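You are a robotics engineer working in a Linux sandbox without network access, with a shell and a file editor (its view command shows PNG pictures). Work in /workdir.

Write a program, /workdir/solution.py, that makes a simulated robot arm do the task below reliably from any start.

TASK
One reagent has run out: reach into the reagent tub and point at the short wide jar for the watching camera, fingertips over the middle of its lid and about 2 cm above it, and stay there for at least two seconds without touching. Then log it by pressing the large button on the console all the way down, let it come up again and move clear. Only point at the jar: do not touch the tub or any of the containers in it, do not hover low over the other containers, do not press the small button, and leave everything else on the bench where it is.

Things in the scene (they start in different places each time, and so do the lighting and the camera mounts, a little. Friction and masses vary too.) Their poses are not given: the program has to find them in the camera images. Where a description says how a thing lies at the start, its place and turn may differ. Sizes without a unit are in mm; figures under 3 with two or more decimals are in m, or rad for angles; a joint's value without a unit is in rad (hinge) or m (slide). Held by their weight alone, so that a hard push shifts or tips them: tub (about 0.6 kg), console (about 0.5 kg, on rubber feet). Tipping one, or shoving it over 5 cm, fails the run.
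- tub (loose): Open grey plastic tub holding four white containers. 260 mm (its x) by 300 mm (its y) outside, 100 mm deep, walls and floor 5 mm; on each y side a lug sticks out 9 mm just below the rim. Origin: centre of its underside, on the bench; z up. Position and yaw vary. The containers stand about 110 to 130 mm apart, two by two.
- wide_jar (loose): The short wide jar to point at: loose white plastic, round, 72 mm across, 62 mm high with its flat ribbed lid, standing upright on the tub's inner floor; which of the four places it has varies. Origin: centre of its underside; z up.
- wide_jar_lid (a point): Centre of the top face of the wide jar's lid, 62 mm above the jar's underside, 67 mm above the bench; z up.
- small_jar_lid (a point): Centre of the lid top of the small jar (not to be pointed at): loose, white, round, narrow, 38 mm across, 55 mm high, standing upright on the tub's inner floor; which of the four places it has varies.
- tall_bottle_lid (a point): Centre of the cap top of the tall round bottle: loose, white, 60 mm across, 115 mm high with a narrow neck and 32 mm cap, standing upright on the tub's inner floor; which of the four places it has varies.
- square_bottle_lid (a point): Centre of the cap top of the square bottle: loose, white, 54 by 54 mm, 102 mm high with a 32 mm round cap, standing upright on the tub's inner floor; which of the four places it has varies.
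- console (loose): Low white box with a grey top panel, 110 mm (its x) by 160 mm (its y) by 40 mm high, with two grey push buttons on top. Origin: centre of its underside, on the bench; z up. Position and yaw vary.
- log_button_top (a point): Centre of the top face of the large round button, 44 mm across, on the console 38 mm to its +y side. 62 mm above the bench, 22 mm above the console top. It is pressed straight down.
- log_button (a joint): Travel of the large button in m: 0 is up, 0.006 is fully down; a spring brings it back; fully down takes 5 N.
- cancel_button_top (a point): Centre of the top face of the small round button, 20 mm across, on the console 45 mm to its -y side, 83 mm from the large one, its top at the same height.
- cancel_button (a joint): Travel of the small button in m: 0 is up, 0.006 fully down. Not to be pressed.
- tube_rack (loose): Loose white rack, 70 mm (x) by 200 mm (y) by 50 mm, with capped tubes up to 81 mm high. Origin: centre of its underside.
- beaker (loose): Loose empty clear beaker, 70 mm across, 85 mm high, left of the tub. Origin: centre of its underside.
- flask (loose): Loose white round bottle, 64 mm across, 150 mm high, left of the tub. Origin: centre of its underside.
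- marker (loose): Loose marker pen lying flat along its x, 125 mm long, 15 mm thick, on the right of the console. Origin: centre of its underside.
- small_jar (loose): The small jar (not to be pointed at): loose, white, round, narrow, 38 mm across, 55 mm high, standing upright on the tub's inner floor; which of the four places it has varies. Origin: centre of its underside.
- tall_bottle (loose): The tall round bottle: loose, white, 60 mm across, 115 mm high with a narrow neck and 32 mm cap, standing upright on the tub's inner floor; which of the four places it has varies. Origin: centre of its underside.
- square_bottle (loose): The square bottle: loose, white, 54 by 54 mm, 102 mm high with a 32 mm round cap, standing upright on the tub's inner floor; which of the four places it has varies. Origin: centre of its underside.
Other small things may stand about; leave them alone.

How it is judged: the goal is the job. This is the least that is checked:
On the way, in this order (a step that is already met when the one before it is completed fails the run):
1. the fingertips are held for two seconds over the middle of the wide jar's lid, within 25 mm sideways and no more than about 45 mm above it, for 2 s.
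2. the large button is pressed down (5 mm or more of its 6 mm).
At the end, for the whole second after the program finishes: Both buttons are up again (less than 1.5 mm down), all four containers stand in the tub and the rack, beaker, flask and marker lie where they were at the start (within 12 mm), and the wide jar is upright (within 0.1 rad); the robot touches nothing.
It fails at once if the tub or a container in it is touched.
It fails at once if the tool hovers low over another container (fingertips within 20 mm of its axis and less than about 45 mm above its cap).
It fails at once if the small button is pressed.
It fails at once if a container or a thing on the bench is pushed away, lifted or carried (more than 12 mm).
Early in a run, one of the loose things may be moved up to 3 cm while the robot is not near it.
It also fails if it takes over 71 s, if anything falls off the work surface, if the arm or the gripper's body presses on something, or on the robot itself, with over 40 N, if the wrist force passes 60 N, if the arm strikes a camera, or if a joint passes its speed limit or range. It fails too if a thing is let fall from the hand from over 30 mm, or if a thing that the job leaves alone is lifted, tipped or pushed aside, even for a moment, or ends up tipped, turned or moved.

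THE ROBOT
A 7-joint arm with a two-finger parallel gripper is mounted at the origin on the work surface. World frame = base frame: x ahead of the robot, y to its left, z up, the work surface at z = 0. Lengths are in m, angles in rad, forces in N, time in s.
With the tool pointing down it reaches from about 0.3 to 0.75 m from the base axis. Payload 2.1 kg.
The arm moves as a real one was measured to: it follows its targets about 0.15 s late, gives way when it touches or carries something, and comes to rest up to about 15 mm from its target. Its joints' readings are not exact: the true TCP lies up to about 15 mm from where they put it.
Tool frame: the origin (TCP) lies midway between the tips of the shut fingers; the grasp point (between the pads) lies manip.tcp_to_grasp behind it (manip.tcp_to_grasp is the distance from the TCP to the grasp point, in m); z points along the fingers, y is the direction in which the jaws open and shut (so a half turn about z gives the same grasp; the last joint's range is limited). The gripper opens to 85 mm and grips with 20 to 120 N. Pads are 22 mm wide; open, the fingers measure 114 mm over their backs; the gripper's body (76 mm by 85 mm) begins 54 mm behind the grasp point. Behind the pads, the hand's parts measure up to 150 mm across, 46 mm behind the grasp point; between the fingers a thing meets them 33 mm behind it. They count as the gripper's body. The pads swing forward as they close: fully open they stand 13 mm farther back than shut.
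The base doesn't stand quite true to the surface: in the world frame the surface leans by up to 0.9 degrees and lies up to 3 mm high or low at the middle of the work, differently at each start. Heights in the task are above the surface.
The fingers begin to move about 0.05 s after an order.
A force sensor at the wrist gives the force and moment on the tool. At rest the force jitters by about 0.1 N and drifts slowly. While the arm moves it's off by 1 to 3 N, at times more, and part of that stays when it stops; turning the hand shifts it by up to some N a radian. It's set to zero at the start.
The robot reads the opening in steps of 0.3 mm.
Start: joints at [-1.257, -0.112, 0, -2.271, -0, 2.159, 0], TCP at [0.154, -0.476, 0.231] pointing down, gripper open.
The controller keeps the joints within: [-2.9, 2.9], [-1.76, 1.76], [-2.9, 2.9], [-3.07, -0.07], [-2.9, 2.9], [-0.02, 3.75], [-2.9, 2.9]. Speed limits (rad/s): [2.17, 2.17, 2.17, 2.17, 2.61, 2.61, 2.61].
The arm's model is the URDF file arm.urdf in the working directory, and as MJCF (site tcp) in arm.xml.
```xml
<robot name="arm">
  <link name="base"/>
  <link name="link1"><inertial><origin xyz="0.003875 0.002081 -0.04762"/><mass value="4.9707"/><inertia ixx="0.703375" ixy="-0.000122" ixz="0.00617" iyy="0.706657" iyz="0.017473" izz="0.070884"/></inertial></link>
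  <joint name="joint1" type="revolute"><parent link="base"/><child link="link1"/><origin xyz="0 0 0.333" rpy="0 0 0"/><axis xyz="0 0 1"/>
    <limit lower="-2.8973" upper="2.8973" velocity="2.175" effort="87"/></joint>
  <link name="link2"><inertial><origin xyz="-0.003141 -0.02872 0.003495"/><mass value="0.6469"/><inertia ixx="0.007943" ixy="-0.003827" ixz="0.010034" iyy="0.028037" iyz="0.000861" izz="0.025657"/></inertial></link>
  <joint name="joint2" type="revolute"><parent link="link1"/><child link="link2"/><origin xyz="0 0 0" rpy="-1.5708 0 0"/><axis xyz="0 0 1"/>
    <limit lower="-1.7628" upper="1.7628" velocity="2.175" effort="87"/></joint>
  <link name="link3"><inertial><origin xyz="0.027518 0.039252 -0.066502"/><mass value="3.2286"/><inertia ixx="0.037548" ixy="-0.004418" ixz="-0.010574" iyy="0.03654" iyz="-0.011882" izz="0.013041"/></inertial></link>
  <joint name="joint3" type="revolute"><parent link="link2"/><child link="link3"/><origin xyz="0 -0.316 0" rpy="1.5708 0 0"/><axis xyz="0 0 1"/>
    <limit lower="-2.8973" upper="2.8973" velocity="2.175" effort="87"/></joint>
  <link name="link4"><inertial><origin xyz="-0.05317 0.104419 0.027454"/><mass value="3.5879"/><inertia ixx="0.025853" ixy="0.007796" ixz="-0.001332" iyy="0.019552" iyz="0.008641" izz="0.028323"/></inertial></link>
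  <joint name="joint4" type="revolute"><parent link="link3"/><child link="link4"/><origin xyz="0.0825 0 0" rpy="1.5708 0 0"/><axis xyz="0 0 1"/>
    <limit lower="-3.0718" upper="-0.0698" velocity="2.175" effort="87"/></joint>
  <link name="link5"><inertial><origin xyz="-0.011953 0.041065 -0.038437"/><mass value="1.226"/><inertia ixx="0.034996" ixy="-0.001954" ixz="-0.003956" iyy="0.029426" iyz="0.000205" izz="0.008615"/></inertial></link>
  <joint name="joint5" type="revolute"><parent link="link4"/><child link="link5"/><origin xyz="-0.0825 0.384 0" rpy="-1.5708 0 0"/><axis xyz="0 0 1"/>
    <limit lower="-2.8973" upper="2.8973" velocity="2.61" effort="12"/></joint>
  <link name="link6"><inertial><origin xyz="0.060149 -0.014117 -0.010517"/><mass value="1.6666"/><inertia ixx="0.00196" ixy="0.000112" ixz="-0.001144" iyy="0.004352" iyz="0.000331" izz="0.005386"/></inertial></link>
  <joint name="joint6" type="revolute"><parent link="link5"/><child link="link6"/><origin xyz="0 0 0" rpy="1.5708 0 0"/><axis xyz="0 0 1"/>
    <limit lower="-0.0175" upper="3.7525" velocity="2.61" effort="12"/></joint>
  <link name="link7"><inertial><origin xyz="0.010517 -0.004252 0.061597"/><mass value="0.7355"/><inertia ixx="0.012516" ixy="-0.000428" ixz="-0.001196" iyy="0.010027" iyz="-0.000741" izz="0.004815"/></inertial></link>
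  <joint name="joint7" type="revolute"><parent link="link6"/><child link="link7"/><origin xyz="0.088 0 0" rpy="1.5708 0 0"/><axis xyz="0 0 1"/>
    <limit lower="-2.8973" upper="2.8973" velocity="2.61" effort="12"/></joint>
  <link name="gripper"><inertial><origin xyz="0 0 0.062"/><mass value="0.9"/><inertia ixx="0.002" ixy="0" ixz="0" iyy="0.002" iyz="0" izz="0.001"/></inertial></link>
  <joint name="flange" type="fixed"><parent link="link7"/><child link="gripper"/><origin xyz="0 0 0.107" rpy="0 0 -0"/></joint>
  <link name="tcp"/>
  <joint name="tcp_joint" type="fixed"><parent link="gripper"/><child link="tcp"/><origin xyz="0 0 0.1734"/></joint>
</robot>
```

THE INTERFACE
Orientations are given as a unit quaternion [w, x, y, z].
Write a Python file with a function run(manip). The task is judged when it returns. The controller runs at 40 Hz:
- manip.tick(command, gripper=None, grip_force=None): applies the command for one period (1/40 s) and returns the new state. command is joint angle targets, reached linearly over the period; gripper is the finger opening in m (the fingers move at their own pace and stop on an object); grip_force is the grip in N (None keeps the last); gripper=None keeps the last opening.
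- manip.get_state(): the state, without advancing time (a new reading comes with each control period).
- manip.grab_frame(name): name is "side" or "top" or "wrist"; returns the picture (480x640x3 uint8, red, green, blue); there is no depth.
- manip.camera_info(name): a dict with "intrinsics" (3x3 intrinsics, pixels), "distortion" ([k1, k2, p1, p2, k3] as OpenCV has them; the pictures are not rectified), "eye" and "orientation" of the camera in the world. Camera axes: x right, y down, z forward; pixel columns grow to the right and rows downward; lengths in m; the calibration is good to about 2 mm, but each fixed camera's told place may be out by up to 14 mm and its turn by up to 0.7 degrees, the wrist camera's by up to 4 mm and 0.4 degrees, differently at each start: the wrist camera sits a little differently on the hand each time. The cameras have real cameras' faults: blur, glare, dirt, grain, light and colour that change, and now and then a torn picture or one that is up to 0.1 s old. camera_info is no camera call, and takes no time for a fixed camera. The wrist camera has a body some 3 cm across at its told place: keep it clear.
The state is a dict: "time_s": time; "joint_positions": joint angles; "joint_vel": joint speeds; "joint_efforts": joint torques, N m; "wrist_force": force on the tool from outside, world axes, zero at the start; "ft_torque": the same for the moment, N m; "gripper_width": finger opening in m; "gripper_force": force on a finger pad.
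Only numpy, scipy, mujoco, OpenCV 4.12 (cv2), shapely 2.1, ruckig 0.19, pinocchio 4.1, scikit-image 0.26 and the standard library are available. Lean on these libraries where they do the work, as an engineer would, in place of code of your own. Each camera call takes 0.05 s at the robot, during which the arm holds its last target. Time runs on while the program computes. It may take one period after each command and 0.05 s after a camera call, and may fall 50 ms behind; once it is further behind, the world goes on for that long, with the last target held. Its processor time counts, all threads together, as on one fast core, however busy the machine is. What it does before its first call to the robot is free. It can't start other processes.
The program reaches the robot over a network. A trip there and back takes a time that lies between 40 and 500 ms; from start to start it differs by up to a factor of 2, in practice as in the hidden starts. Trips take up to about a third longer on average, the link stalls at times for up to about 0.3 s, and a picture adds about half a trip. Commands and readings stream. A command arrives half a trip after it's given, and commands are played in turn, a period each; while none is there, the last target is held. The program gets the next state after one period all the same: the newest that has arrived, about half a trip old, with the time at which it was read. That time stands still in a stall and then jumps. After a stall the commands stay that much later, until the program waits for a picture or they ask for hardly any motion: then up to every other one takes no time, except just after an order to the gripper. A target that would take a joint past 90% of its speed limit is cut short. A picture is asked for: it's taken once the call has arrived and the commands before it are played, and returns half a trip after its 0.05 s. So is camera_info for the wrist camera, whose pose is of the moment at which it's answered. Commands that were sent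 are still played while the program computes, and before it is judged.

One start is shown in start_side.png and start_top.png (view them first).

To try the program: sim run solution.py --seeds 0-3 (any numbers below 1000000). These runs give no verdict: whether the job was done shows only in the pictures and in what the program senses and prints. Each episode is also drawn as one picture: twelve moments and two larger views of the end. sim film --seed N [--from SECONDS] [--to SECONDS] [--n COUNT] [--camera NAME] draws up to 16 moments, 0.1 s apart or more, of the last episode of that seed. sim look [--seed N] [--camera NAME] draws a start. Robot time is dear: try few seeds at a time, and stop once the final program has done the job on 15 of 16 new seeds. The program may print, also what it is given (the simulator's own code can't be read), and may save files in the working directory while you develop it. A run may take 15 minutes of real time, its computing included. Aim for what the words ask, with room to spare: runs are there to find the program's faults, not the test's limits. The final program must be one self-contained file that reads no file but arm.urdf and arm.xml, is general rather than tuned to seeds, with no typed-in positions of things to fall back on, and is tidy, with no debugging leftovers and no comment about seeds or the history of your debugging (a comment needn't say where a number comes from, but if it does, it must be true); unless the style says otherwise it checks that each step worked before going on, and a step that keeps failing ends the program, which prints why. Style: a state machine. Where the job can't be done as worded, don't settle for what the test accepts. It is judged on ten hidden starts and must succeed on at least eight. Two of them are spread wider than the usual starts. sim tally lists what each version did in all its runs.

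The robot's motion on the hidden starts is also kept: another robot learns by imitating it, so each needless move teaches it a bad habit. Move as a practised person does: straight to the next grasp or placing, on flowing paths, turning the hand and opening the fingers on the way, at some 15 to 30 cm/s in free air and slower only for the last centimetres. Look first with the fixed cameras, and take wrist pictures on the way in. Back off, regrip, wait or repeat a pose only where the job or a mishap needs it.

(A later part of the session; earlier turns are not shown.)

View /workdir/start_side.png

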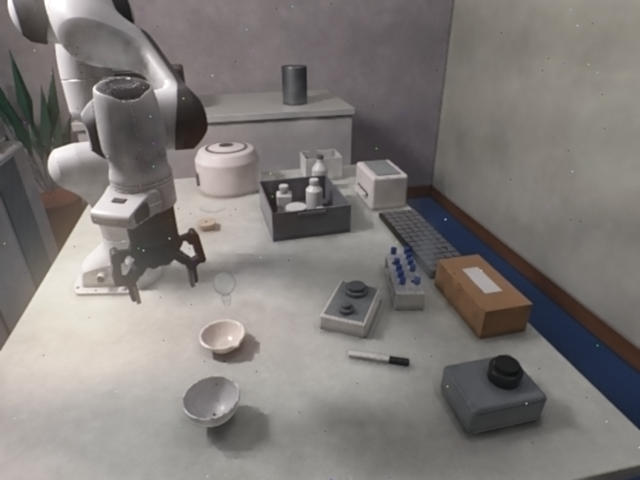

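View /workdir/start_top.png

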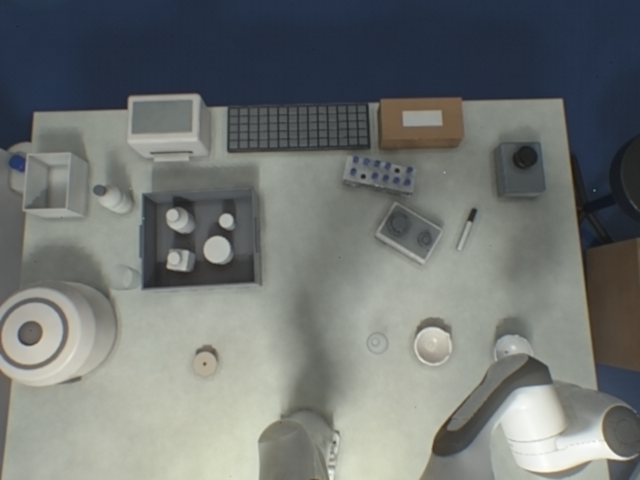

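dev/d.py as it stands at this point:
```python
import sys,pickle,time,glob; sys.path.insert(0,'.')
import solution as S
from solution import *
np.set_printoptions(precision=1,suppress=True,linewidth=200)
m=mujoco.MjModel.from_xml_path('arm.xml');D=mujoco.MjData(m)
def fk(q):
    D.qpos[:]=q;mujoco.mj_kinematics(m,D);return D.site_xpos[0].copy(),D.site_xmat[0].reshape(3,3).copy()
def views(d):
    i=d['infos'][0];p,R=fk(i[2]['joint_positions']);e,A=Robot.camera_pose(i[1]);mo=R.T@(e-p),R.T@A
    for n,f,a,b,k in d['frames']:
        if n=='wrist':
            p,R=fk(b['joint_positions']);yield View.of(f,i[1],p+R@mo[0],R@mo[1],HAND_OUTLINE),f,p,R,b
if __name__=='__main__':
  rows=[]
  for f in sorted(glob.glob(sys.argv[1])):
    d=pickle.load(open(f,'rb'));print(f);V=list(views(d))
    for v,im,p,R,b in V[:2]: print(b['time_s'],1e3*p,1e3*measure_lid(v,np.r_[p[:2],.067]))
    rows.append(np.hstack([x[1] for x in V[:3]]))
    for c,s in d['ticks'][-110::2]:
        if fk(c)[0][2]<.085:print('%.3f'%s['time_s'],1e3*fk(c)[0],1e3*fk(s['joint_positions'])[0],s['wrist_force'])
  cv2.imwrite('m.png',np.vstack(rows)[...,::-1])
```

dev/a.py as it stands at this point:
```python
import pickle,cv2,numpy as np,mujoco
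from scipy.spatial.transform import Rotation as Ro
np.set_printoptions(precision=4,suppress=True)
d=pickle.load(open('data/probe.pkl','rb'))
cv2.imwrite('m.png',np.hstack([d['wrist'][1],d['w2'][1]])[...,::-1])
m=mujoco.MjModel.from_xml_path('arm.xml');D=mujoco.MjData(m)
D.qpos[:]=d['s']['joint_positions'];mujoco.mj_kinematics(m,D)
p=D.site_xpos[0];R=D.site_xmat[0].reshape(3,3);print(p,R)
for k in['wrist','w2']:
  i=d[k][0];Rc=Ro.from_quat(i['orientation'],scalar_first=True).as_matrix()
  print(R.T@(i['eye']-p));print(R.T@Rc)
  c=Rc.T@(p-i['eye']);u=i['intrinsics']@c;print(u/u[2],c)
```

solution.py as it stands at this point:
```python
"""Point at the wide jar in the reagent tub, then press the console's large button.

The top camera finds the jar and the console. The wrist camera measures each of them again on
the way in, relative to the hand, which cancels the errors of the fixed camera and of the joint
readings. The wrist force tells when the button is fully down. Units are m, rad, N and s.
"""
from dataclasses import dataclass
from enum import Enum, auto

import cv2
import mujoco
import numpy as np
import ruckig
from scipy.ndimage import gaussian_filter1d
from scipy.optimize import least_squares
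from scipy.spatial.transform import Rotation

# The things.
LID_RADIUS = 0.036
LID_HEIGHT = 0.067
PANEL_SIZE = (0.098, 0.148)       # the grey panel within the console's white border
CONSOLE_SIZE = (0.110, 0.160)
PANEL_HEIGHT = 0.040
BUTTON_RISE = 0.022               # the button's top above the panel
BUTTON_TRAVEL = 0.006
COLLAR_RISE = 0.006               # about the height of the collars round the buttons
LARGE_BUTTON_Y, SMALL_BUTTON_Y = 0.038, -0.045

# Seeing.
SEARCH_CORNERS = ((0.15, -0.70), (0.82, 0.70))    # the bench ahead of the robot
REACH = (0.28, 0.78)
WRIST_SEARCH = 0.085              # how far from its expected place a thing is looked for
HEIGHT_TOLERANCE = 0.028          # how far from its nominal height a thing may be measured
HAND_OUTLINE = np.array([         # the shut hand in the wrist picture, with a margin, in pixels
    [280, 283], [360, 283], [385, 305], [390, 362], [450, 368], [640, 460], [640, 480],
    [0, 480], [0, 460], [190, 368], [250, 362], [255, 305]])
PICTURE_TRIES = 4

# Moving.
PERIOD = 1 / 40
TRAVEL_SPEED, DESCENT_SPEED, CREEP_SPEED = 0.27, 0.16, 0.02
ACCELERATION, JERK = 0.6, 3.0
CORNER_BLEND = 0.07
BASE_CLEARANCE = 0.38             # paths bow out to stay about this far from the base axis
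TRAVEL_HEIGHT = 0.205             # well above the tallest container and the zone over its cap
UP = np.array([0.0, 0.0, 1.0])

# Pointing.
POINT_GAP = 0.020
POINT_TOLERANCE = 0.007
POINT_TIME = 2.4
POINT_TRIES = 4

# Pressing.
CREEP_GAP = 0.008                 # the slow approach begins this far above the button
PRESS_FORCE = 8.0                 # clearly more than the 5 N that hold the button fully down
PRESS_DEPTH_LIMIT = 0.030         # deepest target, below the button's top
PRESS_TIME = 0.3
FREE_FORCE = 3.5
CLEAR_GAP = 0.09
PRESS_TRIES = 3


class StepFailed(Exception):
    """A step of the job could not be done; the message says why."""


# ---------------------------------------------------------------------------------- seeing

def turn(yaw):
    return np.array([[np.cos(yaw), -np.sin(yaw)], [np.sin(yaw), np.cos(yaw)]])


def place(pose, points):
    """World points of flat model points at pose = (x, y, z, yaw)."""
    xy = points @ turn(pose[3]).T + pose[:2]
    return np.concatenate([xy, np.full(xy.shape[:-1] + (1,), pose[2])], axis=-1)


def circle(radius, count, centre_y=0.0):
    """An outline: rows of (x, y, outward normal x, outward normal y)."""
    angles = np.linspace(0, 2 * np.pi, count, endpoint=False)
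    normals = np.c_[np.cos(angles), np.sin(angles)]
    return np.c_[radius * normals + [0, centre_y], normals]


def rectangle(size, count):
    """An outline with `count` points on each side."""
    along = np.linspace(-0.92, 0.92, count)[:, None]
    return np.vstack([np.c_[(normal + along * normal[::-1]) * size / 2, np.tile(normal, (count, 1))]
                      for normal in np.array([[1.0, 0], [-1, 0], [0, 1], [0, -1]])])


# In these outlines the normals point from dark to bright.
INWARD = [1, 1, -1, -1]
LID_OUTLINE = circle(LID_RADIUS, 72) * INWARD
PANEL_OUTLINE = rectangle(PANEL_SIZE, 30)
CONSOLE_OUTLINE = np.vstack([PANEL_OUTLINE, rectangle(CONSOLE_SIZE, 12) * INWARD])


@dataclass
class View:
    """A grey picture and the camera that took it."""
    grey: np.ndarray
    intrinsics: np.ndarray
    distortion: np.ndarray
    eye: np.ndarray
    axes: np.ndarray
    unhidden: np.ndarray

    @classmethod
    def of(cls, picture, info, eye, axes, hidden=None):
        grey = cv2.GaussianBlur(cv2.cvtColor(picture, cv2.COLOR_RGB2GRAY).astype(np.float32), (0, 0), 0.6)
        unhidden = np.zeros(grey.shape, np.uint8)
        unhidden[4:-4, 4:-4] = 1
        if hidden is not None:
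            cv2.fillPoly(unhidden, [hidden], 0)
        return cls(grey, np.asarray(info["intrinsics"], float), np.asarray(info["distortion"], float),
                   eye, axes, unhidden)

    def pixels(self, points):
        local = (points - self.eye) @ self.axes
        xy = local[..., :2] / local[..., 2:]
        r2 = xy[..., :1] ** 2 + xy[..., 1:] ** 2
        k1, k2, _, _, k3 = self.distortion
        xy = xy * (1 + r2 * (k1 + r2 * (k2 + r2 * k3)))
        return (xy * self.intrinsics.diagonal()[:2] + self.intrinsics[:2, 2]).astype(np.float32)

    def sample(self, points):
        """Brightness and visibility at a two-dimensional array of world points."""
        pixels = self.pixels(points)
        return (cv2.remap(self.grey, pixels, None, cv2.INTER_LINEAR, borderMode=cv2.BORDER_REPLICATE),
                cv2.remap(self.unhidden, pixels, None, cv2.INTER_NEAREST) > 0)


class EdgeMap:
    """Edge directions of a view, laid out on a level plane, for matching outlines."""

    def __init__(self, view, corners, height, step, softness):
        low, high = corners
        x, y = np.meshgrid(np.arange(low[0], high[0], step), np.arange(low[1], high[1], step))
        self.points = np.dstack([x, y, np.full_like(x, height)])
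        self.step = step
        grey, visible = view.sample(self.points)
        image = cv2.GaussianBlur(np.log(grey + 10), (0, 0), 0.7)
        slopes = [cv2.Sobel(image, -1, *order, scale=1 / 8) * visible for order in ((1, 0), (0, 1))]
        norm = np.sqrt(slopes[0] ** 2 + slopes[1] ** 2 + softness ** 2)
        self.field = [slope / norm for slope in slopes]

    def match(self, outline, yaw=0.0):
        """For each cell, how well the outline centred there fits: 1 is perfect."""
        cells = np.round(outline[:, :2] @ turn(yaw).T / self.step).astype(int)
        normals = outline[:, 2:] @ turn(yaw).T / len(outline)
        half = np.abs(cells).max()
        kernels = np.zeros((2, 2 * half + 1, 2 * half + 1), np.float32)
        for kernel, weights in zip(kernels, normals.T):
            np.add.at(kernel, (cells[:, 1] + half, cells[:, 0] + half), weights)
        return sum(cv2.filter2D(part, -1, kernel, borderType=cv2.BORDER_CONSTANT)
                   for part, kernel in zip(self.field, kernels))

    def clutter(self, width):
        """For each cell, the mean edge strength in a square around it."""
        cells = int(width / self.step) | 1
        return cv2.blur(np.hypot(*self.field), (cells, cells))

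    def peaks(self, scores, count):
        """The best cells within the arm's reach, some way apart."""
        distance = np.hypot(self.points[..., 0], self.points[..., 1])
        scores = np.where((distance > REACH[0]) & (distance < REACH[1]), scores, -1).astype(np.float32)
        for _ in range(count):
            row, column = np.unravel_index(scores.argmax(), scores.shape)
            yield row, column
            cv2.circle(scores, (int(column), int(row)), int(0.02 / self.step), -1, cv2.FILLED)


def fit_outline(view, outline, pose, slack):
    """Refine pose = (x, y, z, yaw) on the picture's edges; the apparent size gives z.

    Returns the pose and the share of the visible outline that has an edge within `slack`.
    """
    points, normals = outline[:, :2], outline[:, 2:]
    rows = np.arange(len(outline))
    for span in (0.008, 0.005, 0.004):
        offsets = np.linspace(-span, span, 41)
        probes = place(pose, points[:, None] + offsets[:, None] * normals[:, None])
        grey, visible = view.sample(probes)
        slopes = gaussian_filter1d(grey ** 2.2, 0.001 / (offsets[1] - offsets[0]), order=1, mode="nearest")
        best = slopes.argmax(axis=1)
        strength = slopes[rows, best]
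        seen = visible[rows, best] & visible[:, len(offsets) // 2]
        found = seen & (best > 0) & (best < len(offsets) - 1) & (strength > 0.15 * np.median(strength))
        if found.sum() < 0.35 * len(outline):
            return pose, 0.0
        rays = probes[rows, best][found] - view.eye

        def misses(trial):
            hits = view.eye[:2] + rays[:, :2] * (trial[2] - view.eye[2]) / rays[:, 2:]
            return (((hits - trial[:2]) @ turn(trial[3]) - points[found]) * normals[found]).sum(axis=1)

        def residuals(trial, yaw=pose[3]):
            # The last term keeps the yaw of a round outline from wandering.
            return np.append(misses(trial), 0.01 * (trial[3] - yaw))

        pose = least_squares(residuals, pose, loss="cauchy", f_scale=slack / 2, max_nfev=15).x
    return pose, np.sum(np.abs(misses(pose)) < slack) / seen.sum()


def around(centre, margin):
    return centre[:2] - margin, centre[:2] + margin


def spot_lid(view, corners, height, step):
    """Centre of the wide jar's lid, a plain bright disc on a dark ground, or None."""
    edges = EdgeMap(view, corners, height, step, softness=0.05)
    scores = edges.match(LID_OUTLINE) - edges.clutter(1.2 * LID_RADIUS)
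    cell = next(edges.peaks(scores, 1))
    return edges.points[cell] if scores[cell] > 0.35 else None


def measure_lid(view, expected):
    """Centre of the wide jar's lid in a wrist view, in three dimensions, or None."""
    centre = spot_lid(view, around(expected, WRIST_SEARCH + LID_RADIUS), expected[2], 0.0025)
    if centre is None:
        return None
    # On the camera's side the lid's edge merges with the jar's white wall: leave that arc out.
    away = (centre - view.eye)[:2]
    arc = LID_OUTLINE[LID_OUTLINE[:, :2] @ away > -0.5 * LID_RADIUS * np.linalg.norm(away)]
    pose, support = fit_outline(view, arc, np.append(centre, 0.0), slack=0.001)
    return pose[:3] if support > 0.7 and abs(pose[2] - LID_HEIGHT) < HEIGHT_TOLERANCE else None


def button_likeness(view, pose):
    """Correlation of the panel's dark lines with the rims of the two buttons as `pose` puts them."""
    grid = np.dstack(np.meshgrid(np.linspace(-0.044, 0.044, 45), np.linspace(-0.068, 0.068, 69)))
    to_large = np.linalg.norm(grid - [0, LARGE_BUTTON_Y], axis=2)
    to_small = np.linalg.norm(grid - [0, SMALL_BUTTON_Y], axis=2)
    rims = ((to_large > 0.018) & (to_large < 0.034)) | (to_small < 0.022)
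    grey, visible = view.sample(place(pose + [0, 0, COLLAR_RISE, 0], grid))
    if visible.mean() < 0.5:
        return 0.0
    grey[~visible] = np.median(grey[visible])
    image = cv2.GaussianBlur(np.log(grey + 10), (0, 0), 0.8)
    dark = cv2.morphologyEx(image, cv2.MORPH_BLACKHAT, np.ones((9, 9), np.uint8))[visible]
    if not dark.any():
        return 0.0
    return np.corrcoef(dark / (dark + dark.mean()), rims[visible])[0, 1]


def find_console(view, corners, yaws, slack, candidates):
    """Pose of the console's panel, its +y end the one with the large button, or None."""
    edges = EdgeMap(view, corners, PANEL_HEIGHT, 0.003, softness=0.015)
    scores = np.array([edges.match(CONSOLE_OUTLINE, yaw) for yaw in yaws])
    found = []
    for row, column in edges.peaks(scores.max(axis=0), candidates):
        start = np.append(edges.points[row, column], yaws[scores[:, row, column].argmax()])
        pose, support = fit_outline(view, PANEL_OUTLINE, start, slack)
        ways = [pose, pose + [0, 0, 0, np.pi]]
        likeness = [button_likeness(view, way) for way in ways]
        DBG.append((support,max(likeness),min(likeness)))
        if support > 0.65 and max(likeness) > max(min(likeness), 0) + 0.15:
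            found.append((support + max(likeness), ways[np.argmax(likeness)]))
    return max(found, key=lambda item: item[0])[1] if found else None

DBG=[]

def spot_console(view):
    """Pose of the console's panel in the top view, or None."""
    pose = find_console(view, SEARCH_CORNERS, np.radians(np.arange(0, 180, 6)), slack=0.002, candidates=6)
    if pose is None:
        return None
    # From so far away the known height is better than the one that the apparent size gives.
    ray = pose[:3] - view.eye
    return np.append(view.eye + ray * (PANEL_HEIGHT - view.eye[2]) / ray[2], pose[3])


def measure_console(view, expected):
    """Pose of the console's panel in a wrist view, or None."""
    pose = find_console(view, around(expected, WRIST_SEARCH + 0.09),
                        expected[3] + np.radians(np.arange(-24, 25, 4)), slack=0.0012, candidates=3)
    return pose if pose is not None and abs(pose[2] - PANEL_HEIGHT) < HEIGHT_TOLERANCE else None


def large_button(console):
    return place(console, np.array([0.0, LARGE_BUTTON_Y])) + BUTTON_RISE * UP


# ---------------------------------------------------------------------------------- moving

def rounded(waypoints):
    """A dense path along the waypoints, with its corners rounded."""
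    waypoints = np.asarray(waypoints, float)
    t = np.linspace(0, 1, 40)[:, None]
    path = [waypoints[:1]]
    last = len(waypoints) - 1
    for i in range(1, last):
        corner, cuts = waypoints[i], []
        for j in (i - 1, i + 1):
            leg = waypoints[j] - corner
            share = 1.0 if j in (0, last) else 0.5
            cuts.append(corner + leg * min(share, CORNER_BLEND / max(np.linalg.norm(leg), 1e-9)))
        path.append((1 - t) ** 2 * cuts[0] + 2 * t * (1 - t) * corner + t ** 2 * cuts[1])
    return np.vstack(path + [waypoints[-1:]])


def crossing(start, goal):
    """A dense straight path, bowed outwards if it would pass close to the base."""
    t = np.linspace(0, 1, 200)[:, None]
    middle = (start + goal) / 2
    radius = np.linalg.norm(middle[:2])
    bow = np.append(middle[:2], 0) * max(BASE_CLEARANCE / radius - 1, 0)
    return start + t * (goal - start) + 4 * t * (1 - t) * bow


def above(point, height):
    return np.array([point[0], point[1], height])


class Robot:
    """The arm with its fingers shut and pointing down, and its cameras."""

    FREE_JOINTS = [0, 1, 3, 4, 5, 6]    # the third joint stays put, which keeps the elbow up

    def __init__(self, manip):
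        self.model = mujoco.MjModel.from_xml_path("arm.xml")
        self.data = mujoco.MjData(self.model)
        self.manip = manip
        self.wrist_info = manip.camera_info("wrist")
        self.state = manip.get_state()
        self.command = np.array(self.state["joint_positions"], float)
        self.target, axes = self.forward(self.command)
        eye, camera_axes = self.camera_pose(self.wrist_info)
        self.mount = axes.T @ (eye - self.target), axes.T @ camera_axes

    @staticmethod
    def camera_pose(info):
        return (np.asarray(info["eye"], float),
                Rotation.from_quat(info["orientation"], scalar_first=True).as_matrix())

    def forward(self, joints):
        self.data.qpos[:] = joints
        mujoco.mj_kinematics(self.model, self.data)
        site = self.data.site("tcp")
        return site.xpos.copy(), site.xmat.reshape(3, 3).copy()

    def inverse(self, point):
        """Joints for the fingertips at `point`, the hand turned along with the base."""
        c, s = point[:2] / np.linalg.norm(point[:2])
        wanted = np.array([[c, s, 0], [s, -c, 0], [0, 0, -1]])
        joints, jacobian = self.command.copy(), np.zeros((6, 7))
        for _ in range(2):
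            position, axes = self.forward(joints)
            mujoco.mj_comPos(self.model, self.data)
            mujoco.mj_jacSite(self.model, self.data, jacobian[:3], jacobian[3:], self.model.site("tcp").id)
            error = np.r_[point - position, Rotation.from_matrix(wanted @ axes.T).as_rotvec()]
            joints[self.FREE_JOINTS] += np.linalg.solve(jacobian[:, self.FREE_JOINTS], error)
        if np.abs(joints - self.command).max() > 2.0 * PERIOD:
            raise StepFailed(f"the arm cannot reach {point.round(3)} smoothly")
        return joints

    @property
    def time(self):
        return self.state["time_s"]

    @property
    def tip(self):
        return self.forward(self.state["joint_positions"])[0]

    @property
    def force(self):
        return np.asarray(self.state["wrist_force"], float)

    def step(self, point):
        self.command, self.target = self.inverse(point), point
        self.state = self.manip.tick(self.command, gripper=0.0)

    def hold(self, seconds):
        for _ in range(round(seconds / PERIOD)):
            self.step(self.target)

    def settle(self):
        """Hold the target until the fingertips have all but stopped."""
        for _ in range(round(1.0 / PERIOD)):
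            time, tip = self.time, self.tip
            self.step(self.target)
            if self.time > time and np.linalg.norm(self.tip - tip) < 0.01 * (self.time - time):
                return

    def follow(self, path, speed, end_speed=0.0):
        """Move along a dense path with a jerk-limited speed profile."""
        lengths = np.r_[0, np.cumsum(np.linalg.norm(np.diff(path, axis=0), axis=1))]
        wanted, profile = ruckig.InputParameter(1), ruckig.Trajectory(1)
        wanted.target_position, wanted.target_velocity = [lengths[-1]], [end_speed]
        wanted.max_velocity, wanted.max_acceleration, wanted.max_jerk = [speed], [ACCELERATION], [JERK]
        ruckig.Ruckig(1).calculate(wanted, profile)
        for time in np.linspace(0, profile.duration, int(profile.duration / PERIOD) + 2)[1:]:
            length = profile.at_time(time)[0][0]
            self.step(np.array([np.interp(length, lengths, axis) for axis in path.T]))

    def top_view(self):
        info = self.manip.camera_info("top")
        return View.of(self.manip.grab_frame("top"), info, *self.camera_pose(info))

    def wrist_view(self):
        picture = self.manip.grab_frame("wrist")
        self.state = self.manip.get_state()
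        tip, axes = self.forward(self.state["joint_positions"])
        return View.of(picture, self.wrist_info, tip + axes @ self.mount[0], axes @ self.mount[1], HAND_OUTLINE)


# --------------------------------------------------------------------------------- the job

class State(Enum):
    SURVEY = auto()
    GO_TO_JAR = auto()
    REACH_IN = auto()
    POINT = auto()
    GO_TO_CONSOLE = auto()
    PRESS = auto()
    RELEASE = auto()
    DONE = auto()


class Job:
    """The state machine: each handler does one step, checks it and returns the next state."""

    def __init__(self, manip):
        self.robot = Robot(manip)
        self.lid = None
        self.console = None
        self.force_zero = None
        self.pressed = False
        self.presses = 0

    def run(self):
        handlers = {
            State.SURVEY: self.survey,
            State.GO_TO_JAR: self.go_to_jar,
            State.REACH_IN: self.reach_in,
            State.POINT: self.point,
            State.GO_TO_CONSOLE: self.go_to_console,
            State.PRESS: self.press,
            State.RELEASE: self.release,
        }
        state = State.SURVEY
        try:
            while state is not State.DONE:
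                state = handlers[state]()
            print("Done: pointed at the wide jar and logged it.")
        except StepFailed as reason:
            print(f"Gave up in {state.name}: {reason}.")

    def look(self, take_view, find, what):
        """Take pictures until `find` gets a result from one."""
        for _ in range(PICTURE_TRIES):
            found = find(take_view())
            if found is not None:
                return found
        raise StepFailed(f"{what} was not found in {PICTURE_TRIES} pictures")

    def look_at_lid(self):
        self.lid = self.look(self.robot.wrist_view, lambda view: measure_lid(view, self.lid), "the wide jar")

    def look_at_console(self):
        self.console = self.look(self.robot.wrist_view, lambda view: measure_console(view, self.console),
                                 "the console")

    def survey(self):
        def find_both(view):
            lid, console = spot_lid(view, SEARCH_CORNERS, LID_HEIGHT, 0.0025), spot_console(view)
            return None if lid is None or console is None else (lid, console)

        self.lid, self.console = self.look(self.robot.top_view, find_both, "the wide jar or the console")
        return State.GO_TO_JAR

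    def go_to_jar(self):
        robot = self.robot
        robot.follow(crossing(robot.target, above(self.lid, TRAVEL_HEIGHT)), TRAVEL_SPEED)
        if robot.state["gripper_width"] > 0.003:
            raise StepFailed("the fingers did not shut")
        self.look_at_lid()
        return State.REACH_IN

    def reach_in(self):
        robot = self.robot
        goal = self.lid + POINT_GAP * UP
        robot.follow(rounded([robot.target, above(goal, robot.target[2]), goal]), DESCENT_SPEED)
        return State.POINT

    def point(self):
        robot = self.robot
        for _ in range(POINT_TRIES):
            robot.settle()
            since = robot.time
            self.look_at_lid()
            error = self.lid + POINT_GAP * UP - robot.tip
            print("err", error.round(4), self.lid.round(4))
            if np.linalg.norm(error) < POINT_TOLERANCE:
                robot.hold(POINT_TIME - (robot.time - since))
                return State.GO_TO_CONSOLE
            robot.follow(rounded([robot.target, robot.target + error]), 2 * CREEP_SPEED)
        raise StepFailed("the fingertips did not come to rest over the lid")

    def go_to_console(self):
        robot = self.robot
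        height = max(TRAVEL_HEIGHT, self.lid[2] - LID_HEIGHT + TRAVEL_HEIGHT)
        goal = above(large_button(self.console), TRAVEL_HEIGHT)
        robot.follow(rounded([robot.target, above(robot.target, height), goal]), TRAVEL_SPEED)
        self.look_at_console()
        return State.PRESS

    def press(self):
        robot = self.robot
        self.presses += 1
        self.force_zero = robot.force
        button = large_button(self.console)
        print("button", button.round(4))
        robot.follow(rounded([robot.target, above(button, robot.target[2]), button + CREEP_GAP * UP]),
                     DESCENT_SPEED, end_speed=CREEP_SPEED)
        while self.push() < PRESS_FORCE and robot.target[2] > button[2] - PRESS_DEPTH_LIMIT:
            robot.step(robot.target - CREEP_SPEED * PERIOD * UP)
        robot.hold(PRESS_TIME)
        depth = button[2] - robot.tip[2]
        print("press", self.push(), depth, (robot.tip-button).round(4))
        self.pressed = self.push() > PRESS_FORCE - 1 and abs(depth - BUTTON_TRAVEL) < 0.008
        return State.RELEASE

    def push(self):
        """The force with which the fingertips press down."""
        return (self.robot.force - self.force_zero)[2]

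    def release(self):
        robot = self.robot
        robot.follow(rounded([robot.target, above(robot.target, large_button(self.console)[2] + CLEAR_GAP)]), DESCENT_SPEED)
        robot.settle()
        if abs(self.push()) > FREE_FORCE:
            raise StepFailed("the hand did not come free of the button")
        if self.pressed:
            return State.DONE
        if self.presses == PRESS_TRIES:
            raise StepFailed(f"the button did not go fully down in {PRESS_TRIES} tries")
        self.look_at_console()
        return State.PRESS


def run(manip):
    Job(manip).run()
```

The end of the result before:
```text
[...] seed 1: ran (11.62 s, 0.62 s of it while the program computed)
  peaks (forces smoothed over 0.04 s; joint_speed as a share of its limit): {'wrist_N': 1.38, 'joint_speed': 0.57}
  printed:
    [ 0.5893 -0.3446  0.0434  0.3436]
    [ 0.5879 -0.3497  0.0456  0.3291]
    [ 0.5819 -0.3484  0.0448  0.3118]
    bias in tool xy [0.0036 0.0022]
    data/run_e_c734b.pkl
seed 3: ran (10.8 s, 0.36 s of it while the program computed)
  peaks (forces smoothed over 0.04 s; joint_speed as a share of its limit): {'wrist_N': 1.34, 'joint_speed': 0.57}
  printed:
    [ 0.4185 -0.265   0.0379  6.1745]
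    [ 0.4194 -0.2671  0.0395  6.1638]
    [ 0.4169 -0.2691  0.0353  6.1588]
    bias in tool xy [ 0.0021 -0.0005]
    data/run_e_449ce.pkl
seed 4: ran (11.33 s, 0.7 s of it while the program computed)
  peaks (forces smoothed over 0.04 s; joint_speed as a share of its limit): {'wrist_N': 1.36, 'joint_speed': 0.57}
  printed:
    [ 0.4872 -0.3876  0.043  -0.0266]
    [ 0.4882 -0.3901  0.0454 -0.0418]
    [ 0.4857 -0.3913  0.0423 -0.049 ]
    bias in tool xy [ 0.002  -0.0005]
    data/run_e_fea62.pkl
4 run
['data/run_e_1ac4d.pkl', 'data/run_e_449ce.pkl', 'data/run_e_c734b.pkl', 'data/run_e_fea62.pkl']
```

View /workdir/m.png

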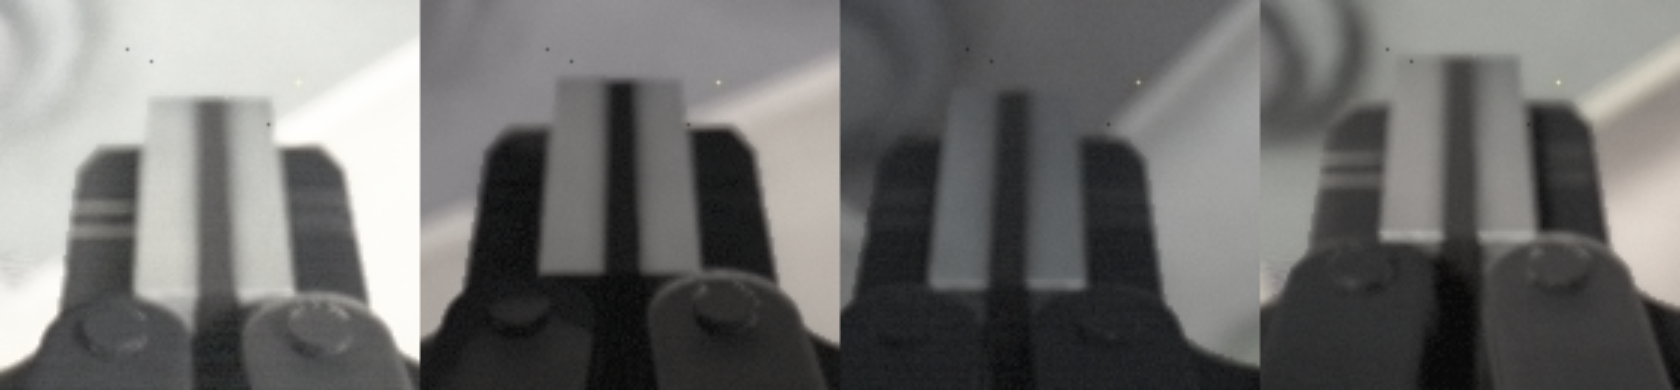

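```bash
cd /workdir; python - <<'E'
s=open('solution.py').read()
def rep(a,b):
    global s
    assert s.count(a)==1,a
    s=s.replace(a,b)
rep('''    [280, 283], [360, 283], [385, 305], [390, 362], [450, 368], [640, 460], [640, 480],
    [0, 480], [0, 460], [190, 368], [250, 362], [255, 305]])
PICTURE_TRIES = 4
''','''    [275, 278], [355, 278], [380, 298], [388, 355], [450, 362], [640, 455], [640, 480],
    [0, 480], [0, 455], [180, 362], [242, 355], [250, 298]])
SURVEY_CAMERAS = ("top", "top", "side", "top", "side")    # tried in turn, only as needed
OTHER_VIEWPOINTS = ((0.03, 0.0, 0.02), (-0.03, 0.04, 0.0))    # steps to take if a look fails
''')
rep('0.27, 0.16, 0.02\n','0.27, 0.16, 0.025\n')
rep('UP = np','BUMP_FORCE = 15.0                 # in free air, this much means a collision\nUP = np')
rep('POINT_TOLERANCE = 0.007\nPOINT_TIME = 2.4','POINT_TOLERANCE = 0.008\nPOINT_TIME = 2.2')
rep('CREEP_GAP = 0.008 ','CREEP_GAP = 0.012 ')
rep('PRESS_FORCE = 8.0                 # clearly more than the 5 N that hold the button fully down\n',
    'PRESS_FORCE = 9.0                 # the hand goes down until it feels this\nDOWN_FORCE = 7.5                  # the 5 N of a button fully down, plus the sensor\'s error\nDEPTH_TOLERANCE = 0.010           # less than the drop from the button to its collar\n')
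rep('PRESS_TIME = 0.3\nFREE_FORCE = 3.5','PRESS_TIME = 0.2\nFREE_FORCE = 4.0')
rep('''def circle(radius, count, centre_y=0.0):''','def circle(radius, count):')
rep('radius * normals + [0, centre_y]','radius * normals')
a=s.index('def spot_lid');b=s.index('def button_likeness')
s=s[:a]+'''def spot_lid(view, corners, heights):
    """Rough centre of the wide jar's lid, a plain bright disc on a dark ground, or None."""
    found = []
    for height in heights:
        edges = EdgeMap(view, corners, height, 0.0025, softness=0.05)
        scores = edges.match(LID_OUTLINE) - edges.clutter(1.2 * LID_RADIUS)
        cell = next(edges.peaks(scores, 1))
        found.append((scores[cell], edges.points[cell]))
    score, centre = max(found, key=lambda item: item[0])
    DBG.append(score)
    return centre if score > 0.35 else None


def refine_lid(view, centre):
    """Centre of the lid in a wrist view, in three dimensions, from a close guess; or None."""
    # On the camera's side the lid's edge merges with the jar's white wall: leave that arc out.
    away = (centre - view.eye)[:2]
    arc = LID_OUTLINE[LID_OUTLINE[:, :2] @ away > -0.5 * LID_RADIUS * np.linalg.norm(away)]
    pose, support = fit_outline(view, arc, np.append(centre, 0.0), slack=0.001)
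    DBG.append(support)
    return pose[:3] if support > 0.7 and abs(pose[2] - LID_HEIGHT) < HEIGHT_TOLERANCE else None


def measure_lid(view, expected):
    """Centre of the lid in a wrist view, searched for around `expected`; or None."""
    centre = spot_lid(view, around(expected, WRIST_SEARCH + LID_RADIUS),
                      LID_HEIGHT + np.array([-0.012, 0.0, 0.012, 0.024]))
    return None if centre is None else refine_lid(view, centre)


'''+s[b:]
rep('in the top view, or None','in a fixed camera\'s view, or None')
rep('HEIGHT_TOLERANCE = 0.028','HEIGHT_TOLERANCE = 0.032')
rep('''    def follow(self, path, speed, end_speed=0.0):
        """Move along a dense path with a jerk-limited speed profile."""''','''    def follow(self, path, speed, end_speed=0.0, force_limit=BUMP_FORCE):
        """Move along a dense path with a jerk-limited speed profile."""''')
rep('''for axis in path.T]))

    def top_view(self):
        info = self.manip.camera_info("top")
        return View.of(self.manip.grab_frame("top"), info,''','''for axis in path.T]))
            if np.linalg.norm(self.force) > force_limit:
                self.manip.tick(self.state["joint_positions"])
                raise StepFailed("the hand ran into something")

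    def fixed_view(self, name):
        info = self.manip.camera_info(name)
        return View.of(self.manip.grab_frame(name), info,''')
a=s.index('    def look(self, take');b=s.index('def run(manip)')
s=s[:a]+'''    def look(self, measure, expected, what):
        """Measure a thing with the wrist camera; on a miss try again, then from other places."""
        robot = self.robot
        for shift in (None, None, *OTHER_VIEWPOINTS):
            if shift is not None:
                robot.follow(rounded([robot.target, robot.target + shift]), DESCENT_SPEED)
            found = measure(robot.wrist_view(), expected)
            print(what, found)
            if found is not None:
                return found
        raise StepFailed(f"the wrist camera did not find {what}")

    def push(self):
        """The force with which the fingertips press down."""
        return (self.robot.force - self.force_zero)[2]

    def survey(self):
        for camera in SURVEY_CAMERAS:
            view = self.robot.fixed_view(camera)
            if self.lid is None:
                self.lid = spot_lid(view, SEARCH_CORNERS, [LID_HEIGHT])
            if self.console is None:
                self.console = spot_console(view)
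            if self.lid is not None and self.console is not None:
                print(camera, self.lid, self.console)
                return State.GO_TO_JAR
        raise StepFailed(f"the fixed cameras did not find the {'wide jar' if self.lid is None else 'console'}")

    def go_to_jar(self):
        robot = self.robot
        robot.follow(crossing(robot.target, above(self.lid, TRAVEL_HEIGHT)), TRAVEL_SPEED)
        if robot.state["gripper_width"] > 0.003:
            raise StepFailed("the fingers did not shut")
        self.lid = self.look(measure_lid, self.lid, "the wide jar")
        return State.POINT

    def point(self):
        robot = self.robot
        robot.descend(self.lid + POINT_GAP * UP)
        for _ in range(POINT_TRIES):
            robot.settle()
            # Should the hand's shadow spoil this picture, the one from the way in still stands.
            close_up = refine_lid(robot.wrist_view(), self.lid)
            if close_up is not None:
                self.lid = close_up
            error = self.lid + POINT_GAP * UP - robot.tip
            print("err", error.round(4), close_up)
            if np.linalg.norm(error) > POINT_TOLERANCE:
                robot.follow(rounded([robot.target, robot.target + error]), CREEP_SPEED)
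                continue
            tip = robot.tip
            robot.hold(POINT_TIME)
            if np.linalg.norm(robot.tip - tip) < POINT_TOLERANCE:
                return State.GO_TO_CONSOLE
        raise StepFailed("the fingertips did not come to rest over the lid")

    def go_to_console(self):
        robot = self.robot
        height = TRAVEL_HEIGHT + max(self.lid[2] - LID_HEIGHT, 0)
        goal = above(large_button(self.console), TRAVEL_HEIGHT)
        robot.follow(rounded([robot.target, above(robot.target, height), goal]), TRAVEL_SPEED)
        self.console = self.look(measure_console, self.console, "the console")
        return State.PRESS

    def press(self):
        robot = self.robot
        self.presses += 1
        self.force_zero = robot.force
        button = large_button(self.console)
        robot.descend(button + CREEP_GAP * UP, end_speed=CREEP_SPEED)
        while self.push() < PRESS_FORCE and robot.target[2] > button[2] - PRESS_DEPTH_LIMIT:
            robot.step(robot.target - CREEP_SPEED * PERIOD * UP)
        robot.hold(PRESS_TIME)
        depth = button[2] - robot.tip[2]
        print("press", self.push(), depth, (robot.tip-button).round(4))
        self.pressed = self.push() > DOWN_FORCE and abs(depth - BUTTON_TRAVEL) < DEPTH_TOLERANCE
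        return State.RELEASE

    def release(self):
        robot = self.robot
        clear = above(robot.target, large_button(self.console)[2] + CLEAR_GAP)
        robot.follow(rounded([robot.target, clear]), DESCENT_SPEED, force_limit=np.inf)
        robot.settle()
        if abs(self.push()) > FREE_FORCE:
            raise StepFailed("the hand did not come free of the button")
        if self.pressed:
            return State.DONE
        if self.presses == PRESS_TRIES:
            raise StepFailed(f"the button did not go fully down in {PRESS_TRIES} tries")
        self.console = self.look(measure_console, self.console, "the console")
        return State.PRESS


'''+s[b:]
rep('    REACH_IN = auto()\n','');rep('            State.REACH_IN: self.reach_in,\n','')
rep('''    def fixed_view''','''    def descend(self, goal, end_speed=0.0):
        """Curve in over `goal` and come straight down to it."""
        self.follow(rounded([self.target, above(goal, self.target[2]), goal]), DESCENT_SPEED, end_speed)

    def fixed_view''')
open('solution.py','w').write(s)
E
(cat solution.py; echo "TAG='b'"; cat dev/rec.py) > dev/_a.py; sim run dev/_a.py --seeds 8,9,18,27,43,64 | grep -v drawn
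```

```bash
cd /workdir; mkdir -p data/side; for s in $(seq 80 139); do f=$(sim look --seed $s --camera top | awk '{print $2}'); mv $f data/top/$s.png; done;  for s in $(seq 0 19); do f=$(sim look --seed $s --camera side | awk '{print $2}'); mv $f data/side/$s.png; done; ls data/top | wc -l
```

```text
seed 8: ran (16.27 s, 0.41 s of it while the program computed)
  peaks (forces smoothed over 0.04 s; joint_speed as a share of its limit): {'wrist_N': 11.78, 'joint_speed': 0.33}
  printed:
    top [0.505 0.225 0.067] [ 0.49219031 -0.37027132  0.04        5.93154058]
    the wide jar [0.51886883 0.2328692  0.07470344]
    err [-0.0011  0.0004  0.001 ] [0.51529556 0.23274357 0.07219814]
    the console [ 0.50163292 -0.37644277  0.04456937  5.92411458]
    press 11.988870288902712 0.0039479294557798195 [-0.0033  0.0007 -0.0039]
    Done: pointed at the wide jar and logged it.
    data/run_b_bbfe0.pkl
seed 9: ran (15.97 s, 0.45 s of it while the program computed)
  peaks (forces smoothed over 0.04 s; joint_speed as a share of its limit): {'wrist_N': 11.24, 'joint_speed': 0.33}
  printed:
    top [0.5675 0.2025 0.067 ] [ 0.61400253 -0.30103645  0.04       -0.04742652]
    the wide jar [0.56523193 0.1983885  0.07331988]
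    err [0.     0.0004 0.0002] [0.56245574 0.19922057 0.06989029]
    the console [ 0.61235648 -0.31743409  0.04468434 -0.04468872]
    press 10.973198202877901 0.0040804167519806755 [-0.0036 -0.0003 -0.0041]
    Done: pointed at the wide jar and logged it.
    data/run_b_fcbf2.pkl
seed 18: ran (16.83 s, 0.52 s of it while the program computed)
  peaks (forces smoothed over 0.04 s; joint_speed as a share of its limit): {'wrist_N': 11.61, 'joint_speed': 0.37}
  printed:
    top [0.4675 0.165  0.067 ] [ 0.44902857 -0.43288525  0.04        5.47812995]
    the wide jar [0.4811543  0.16380996 0.07233418]
    err [-0.0019 -0.0028  0.0045] [0.47597274 0.16170147 0.07359622]
    the console [ 0.45487504 -0.4601053   0.04588956  5.47264329]
    press 11.18746186044212 0.004718236659403768 [-0.0033  0.0008 -0.0047]
    Done: pointed at the wide jar and logged it.
    data/run_b_aaaa4.pkl
seed 27: ran (15.27 s, 0.3 s of it while the program computed)
  peaks (forces smoothed over 0.04 s; joint_speed as a share of its limit): {'wrist_N': 13.74, 'joint_speed': 0.32}
  printed:
    top [0.5125 0.1125 0.067 ] [ 0.37632529 -0.29874391  0.04        0.37211731]
    the wide jar [0.51728667 0.11866897 0.07456258]
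    err [-0.0012  0.001   0.0024] [0.51336959 0.11934156 0.07365752]
    the console [ 0.37673374 -0.30347125  0.03829639  0.36678631]
    press 13.07066040727913 0.0005480231287166085 [-0.0028  0.0018 -0.0005]
    Done: pointed at the wide jar and logged it.
    data/run_b_a9db6.pkl
seed 43: ran (14.93 s, 0.48 s of it while the program computed)
  peaks (forces smoothed over 0.04 s; joint_speed as a share of its limit): {'wrist_N': 11.66, 'joint_speed': 0.3}
  printed:
    top [ 5.10000000e-01 -1.48769885e-14  6.70000000e-02] [ 0.52795477 -0.34226983  0.04        5.83140013]
    the wide jar [ 0.52360009 -0.0103137   0.07523056]
    err [-0.0001 -0.0002  0.0016] [ 0.52077784 -0.00897344  0.07352583]
    the console [ 0.53671883 -0.35661866  0.04702954  5.82014738]
    press 11.320482060418321 0.002422267446507559 [-0.0032  0.0005 -0.0024]
    Done: pointed at the wide jar and logged it.
    data/run_b_04fa4.pkl
seed 64: ran (16.4 s, 0.47 s of it while the program computed)
  peaks (forces smoothed over 0.04 s; joint_speed as a share of its limit): {'wrist_N': 11.2, 'joint_speed': 0.4}
  printed:
    top [0.685  0.1825 0.067 ] [ 0.52943117 -0.37941647  0.04        5.67134971]
    the wide jar [0.69126954 0.17099446 0.06800349]
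    err [-0.0014  0.0004  0.0012] [0.68740861 0.17215326 0.06547909]
    the console [ 0.5292707  -0.40418795  0.03992226  5.66607099]
    press 10.98888175627306 0.0007924784031769772 [-0.0034  0.0002 -0.0008]
    Done: pointed at the wide jar and logged it.
    data/run_b_7547b.pkl
6 run
```

```text
140
```

```bash
cd /workdir; sed -i 's/PANEL_SIZE = (0.098, 0.148)       # the grey panel within/PANEL_SIZE = (0.097, 0.147)       # the grey panel within/' solution.py; cat > dev/s.py <<'E'
import sys; sys.path.insert(0,'dev')
from d import *
np.set_printoptions(precision=3)
P=pickle.load(open('data/probe.pkl','rb'));T={}
for cam in('top','side'):
  info=P[cam][0];R=[]
  for s in range(len(glob.glob(f'data/{cam}/*'))):
    v=View.of(cv2.imread(f'data/{cam}/{s}.png')[...,::-1].copy(),info,*Robot.camera_pose(info));S.DBG.clear()
    l=spot_lid(v,SEARCH_CORNERS,[LID_HEIGHT]);c=spot_console(v);R.append(S.DBG[0])
    if cam=='top':
        T[s]=l,c
        if l is None or c is None or np.cos(c[3])<0 or c[1]>-.1 or l[1]<-.1:print(s,l,c,S.DBG[0],np.array(S.DBG[1:]).ravel())
    else: print('side',s,round(S.DBG[0],2),None if l is None else l-T[s][0],None if c is None else c-T[s][1])
  print(cam,np.sort(R)[:5])
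E
cat > dev/w.py <<'E'
import sys; sys.path.insert(0,'dev')
from d import *
import dataclasses,collections
rng=np.random.default_rng(0)
def aug(v,kind):
    g=v.grey.copy();y,x=np.indices(g.shape)
    if kind=='bright':g=g*1.45
    if kind=='dark':g=g*.4+cv2.GaussianBlur(rng.normal(0,5,g.shape),(0,0),.6)
    if kind=='blur':g=cv2.GaussianBlur(g,(0,0),3.5)
    if kind in('glare','smudge'):
        w=np.exp(-((x-320-rng.uniform(-80,80))**2+(y-200-rng.uniform(-80,80))**2)/2/50**2)
        g=g+w*120 if kind=='glare' else g*(1-.8*w)+.8*w*80
    if kind=='tear':r=rng.integers(150,270);g[r:]=np.roll(g[r:],20,1)
    return dataclasses.replace(v,grey=np.clip(g,0,255).astype('f4'))
Z=collections.defaultdict(list);base=[]
for f in sorted(glob.glob('data/run_[ab]_*')):
    V=list(views(pickle.load(open(f,'rb'))));S.DBG.clear()
    l=measure_lid(V[0][0],V[0][2]);l2=refine_lid(V[1][0],l);base.append(list(S.DBG))
    c=find_console(V[2][0],around(V[2][2],.2),np.radians(np.arange(0,180,4)),.0012,3);base[-1]+=S.DBG[3]
    for kind in('none','bright','dark','blur','glare','smudge','tear'):
      for _ in range(3):
        o=np.r_[rng.uniform(-.065,.065,2),0]
        for nm,r,t in(('lid',measure_lid(aug(V[0][0],kind),l+o),l),('hold',refine_lid(aug(V[1][0],kind),l),l2),('con',measure_console(aug(V[2][0],kind),c+np.r_[o,rng.uniform(-.3,.3)]),c)):
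            Z[nm,kind].append(np.full(3,np.nan) if r is None else (large_button(r)-large_button(t) if nm=='con' else r-t))
np.set_printoptions(precision=2);print(np.array(base))
for k in sorted(Z):
    e=np.array(Z[k])*1e3;print(k,'miss',np.isnan(e[:,0]).sum(),'/',len(e),'xy %.1f z %.1f..%.1f'%(np.nanmax(np.hypot(e[:,0],e[:,1])),np.nanmin(e[:,2]),np.nanmax(e[:,2])))
E
python dev/s.py > s.txt & python dev/w.py; wait; cat s.txt
```

```text
[[ 0.82  1.    1.    0.92  0.57 -0.03]
 [ 0.91  1.    1.    1.    0.39 -0.07]
 [ 0.9   1.    1.    0.94  0.56 -0.07]
 [ 0.82  1.    1.    0.99  0.44 -0.09]
 [ 0.93  1.    1.    0.99  0.65 -0.08]
 [ 0.93  1.    1.    0.99  0.46 -0.14]
 [ 0.83  1.    1.    1.    0.43 -0.14]
 [ 0.92  1.    1.    0.96  0.73 -0.08]
 [ 0.87  1.    1.    0.97  0.64 -0.09]]
('con', 'blur') miss 0 / 27 xy 0.9 z -1.2..1.3
('con', 'bright') miss 3 / 27 xy 2.6 z -4.4..0.0
('con', 'dark') miss 0 / 27 xy 0.4 z -0.7..0.6
('con', 'glare') miss 1 / 27 xy 2.5 z -3.6..0.4
('con', 'none') miss 0 / 27 xy 0.0 z -0.1..0.1
('con', 'smudge') miss 0 / 27 xy 0.6 z -0.9..0.3
('con', 'tear') miss 3 / 27 xy 15.6 z -20.6..21.8
('hold', 'blur') miss 0 / 27 xy 0.7 z -1.2..-0.8
('hold', 'bright') miss 6 / 27 xy 2.7 z 2.9..4.7
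('hold', 'dark') miss 0 / 27 xy 0.4 z -0.4..0.5
('hold', 'glare') miss 0 / 27 xy 1.7 z -0.3..2.1
('hold', 'none') miss 0 / 27 xy 0.0 z 0.0..0.0
('hold', 'smudge') miss 0 / 27 xy 0.4 z 0.0..0.6
('hold', 'tear') miss 0 / 27 xy 7.6 z -0.4..0.4
('lid', 'blur') miss 0 / 27 xy 1.3 z -3.7..-1.7
('lid', 'bright') miss 13 / 27 xy 4.0 z 3.5..10.5
('lid', 'dark') miss 0 / 27 xy 0.8 z -1.0..1.8
('lid', 'glare') miss 5 / 27 xy 2.6 z 0.2..7.4
('lid', 'none') miss 0 / 27 xy 0.1 z -0.2..0.1
('lid', 'smudge') miss 12 / 27 xy 0.4 z -0.5..1.0
('lid', 'tear') miss 10 / 27 xy 12.0 z -0.4..0.9
top [0.788 0.791 0.814 0.817 0.83 ]
side 0 0.73 [-0.015  0.002  0.   ] [-0.011 -0.004  0.     0.   ]
side 1 0.32 None [ 0.001 -0.014  0.     0.011]
side 2 0.72 [-0.023  0.047  0.   ] [-0.006 -0.017  0.     0.02 ]
side 3 0.84 [-0.027  0.012  0.   ] [-0.011 -0.001  0.     0.043]
side 4 0.31 None [ 0.018  0.001  0.    -0.015]
side 5 0.84 [-0.028 -0.052  0.   ] [-0.01  -0.037  0.     0.042]
side 6 0.27 None [ 0.002 -0.032  0.    -0.005]
side 7 0.32 None [0.029 0.034 0.    0.053]
side 8 0.67 [-0.025 -0.05   0.   ] None
side 9 0.81 [-0.01   0.002  0.   ] [-0.025 -0.029  0.     6.253]
side 10 0.81 [-0.043 -0.002  0.   ] [-0.039 -0.033  0.     0.035]
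side 11 0.76 [0.033 0.025 0.   ] [ 0.014 -0.003  0.    -0.041]
side 12 0.6 [-0.02  -0.022  0.   ] [-0.003 -0.02   0.    -6.242]
side 13 0.7 [-0.025 -0.032  0.   ] None
side 14 0.75 [-0.045 -0.035  0.   ] [-0.024 -0.02   0.     0.053]
side 15 0.72 [-0.04  -0.005  0.   ] [-0.032 -0.01   0.     0.038]
side 16 0.48 [0.033 0.055 0.   ] [ 0.016  0.029  0.    -0.004]
side 17 0.8 [-0.02   0.037  0.   ] [-0.003  0.036  0.     0.048]
side 18 0.81 [-0.048  0.032  0.   ] [-0.012  0.003  0.     0.062]
side 19 0.74 [ 0.025 -0.062  0.   ] [ 0.009 -0.051  0.    -0.033]
side [0.267 0.314 0.315 0.321 0.482]
```

```bash
cd /workdir; cat > dev/w2.py <<'E'
import re
src=open('dev/w.py').read();exec(src[:src.index('Z=coll')])
np.set_printoptions(precision=2)
for soft in(.05,.025,.012):
  Z=collections.defaultdict(list);rng=np.random.default_rng(0)
  for f in sorted(glob.glob('data/run_[ab]_*')):
    V=list(views(pickle.load(open(f,'rb'))));l=measure_lid(V[0][0],V[0][2])
    for kind in('none','bright','dark','glare','smudge'):
      for _ in range(2):
        v=aug(V[0][0],kind);t=[];o=[]
        for h in LID_HEIGHT+np.array([-.012,0,.012,.024]):
            e=EdgeMap(v,around(l,.18),h,.0025,soft);sc=e.match(LID_OUTLINE)-e.clutter(1.2*LID_RADIUS);near=np.linalg.norm(e.points-l,axis=2)<.035
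            t.append((sc[near].max(),e.points[near][sc[near].argmax()]));o.append((sc[~near].max(),e.points[~near][sc[~near].argmax()]))
        t=max(t,key=lambda x:x[0]);o=max(o,key=lambda x:x[0]);S.DBG.clear();r=refine_lid(v,t[1]);r2=refine_lid(v,o[1])
        if r2 is not None:print('false',kind,o[0],r2-l)
        Z[kind].append((t[0],t[0]-o[0],S.DBG[0],o[0]))
  for k in Z:
    z=np.sort(Z[k],0);print(soft,k,'score',z[:4,0],'margin',z[:4,1],'support',z[:6,2],'other',z[-2:,3])
E
python dev/w2.py
```

```text
false none 0.40753695 [ 0.  0. -0.]
false none 0.40753695 [ 0.  0. -0.]
false dark 0.3092962 [-0. -0.  0.]
0.05 none score [0.82 0.82 0.83 0.83] margin [0.3  0.3  0.42 0.42] support [1. 1. 1. 1. 1. 1.] other [0.52 0.52]
0.05 bright score [0.22 0.22 0.32 0.32] margin [-0.24 -0.24 -0.15 -0.15] support [0.23 0.23 0.38 0.38 0.44 0.44] other [0.69 0.69]
0.05 dark score [0.72 0.72 0.72 0.73] margin [0.22 0.22 0.39 0.41] support [0.85 0.9  0.92 0.92 0.95 0.96] other [0.5  0.51]
0.05 glare score [0.55 0.58 0.62 0.63] margin [0.1  0.18 0.18 0.21] support [0.54 0.6  0.67 0.73 0.74 0.79] other [0.47 0.52]
0.05 smudge score [0.1  0.15 0.29 0.32] margin [-0.39 -0.19 -0.02 -0.01] support [0.83 0.97 1.   1.   1.   1.  ] other [0.52 0.54]
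false none 0.46129063 [ 0.  0. -0.]
false none 0.46129063 [ 0.  0. -0.]
false dark 0.29537046 [-0.  0.  0.]
0.025 none score [0.79 0.79 0.88 0.88] margin [0.45 0.45 0.48 0.48] support [1. 1. 1. 1. 1. 1.] other [0.46 0.46]
0.025 bright score [0.32 0.32 0.42 0.42] margin [-0.22 -0.22 -0.08 -0.08] support [0.23 0.23 0.4  0.4  0.4  0.4 ] other [0.74 0.74]
0.025 dark score [0.67 0.67 0.72 0.72] margin [0.34 0.35 0.42 0.44] support [0.85 0.9  0.92 0.95 0.95 0.96] other [0.37 0.39]
0.025 glare score [0.49 0.66 0.67 0.67] margin [0.22 0.24 0.26 0.27] support [0.54 0.6  0.67 0.73 0.74 0.79] other [0.5  0.51]
0.025 smudge score [0.03 0.05 0.15 0.2 ] margin [-0.39 -0.18 -0.15 -0.09] support [0.83 0.97 1.   1.   1.   1.  ] other [0.4  0.42]
false none 0.5533581 [-0. -0.  0.]
false none 0.5533581 [-0. -0.  0.]
0.012 none score [0.66 0.66 0.83 0.83] margin [0.41 0.41 0.46 0.46] support [1. 1. 1. 1. 1. 1.] other [0.55 0.55]
0.012 bright score [0.42 0.42 0.47 0.47] margin [-0.18 -0.18 -0.07 -0.07] support [0.23 0.23 0.4  0.4  0.42 0.42] other [0.76 0.76]
0.012 dark score [0.47 0.48 0.59 0.59] margin [0.27 0.27 0.28 0.28] support [0.85 0.9  0.92 0.92 0.93 0.95] other [0.32 0.32]
0.012 glare score [0.31 0.51 0.53 0.7 ] margin [0.11 0.21 0.21 0.23] support [0.54 0.6  0.67 0.71 0.74 0.79] other [0.55 0.55]
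0.012 smudge score [-0.05  0.01  0.04  0.05] margin [-0.37 -0.25 -0.24 -0.24] support [0.83 0.97 1.   1.   1.   1.  ] other [0.33 0.36]
```

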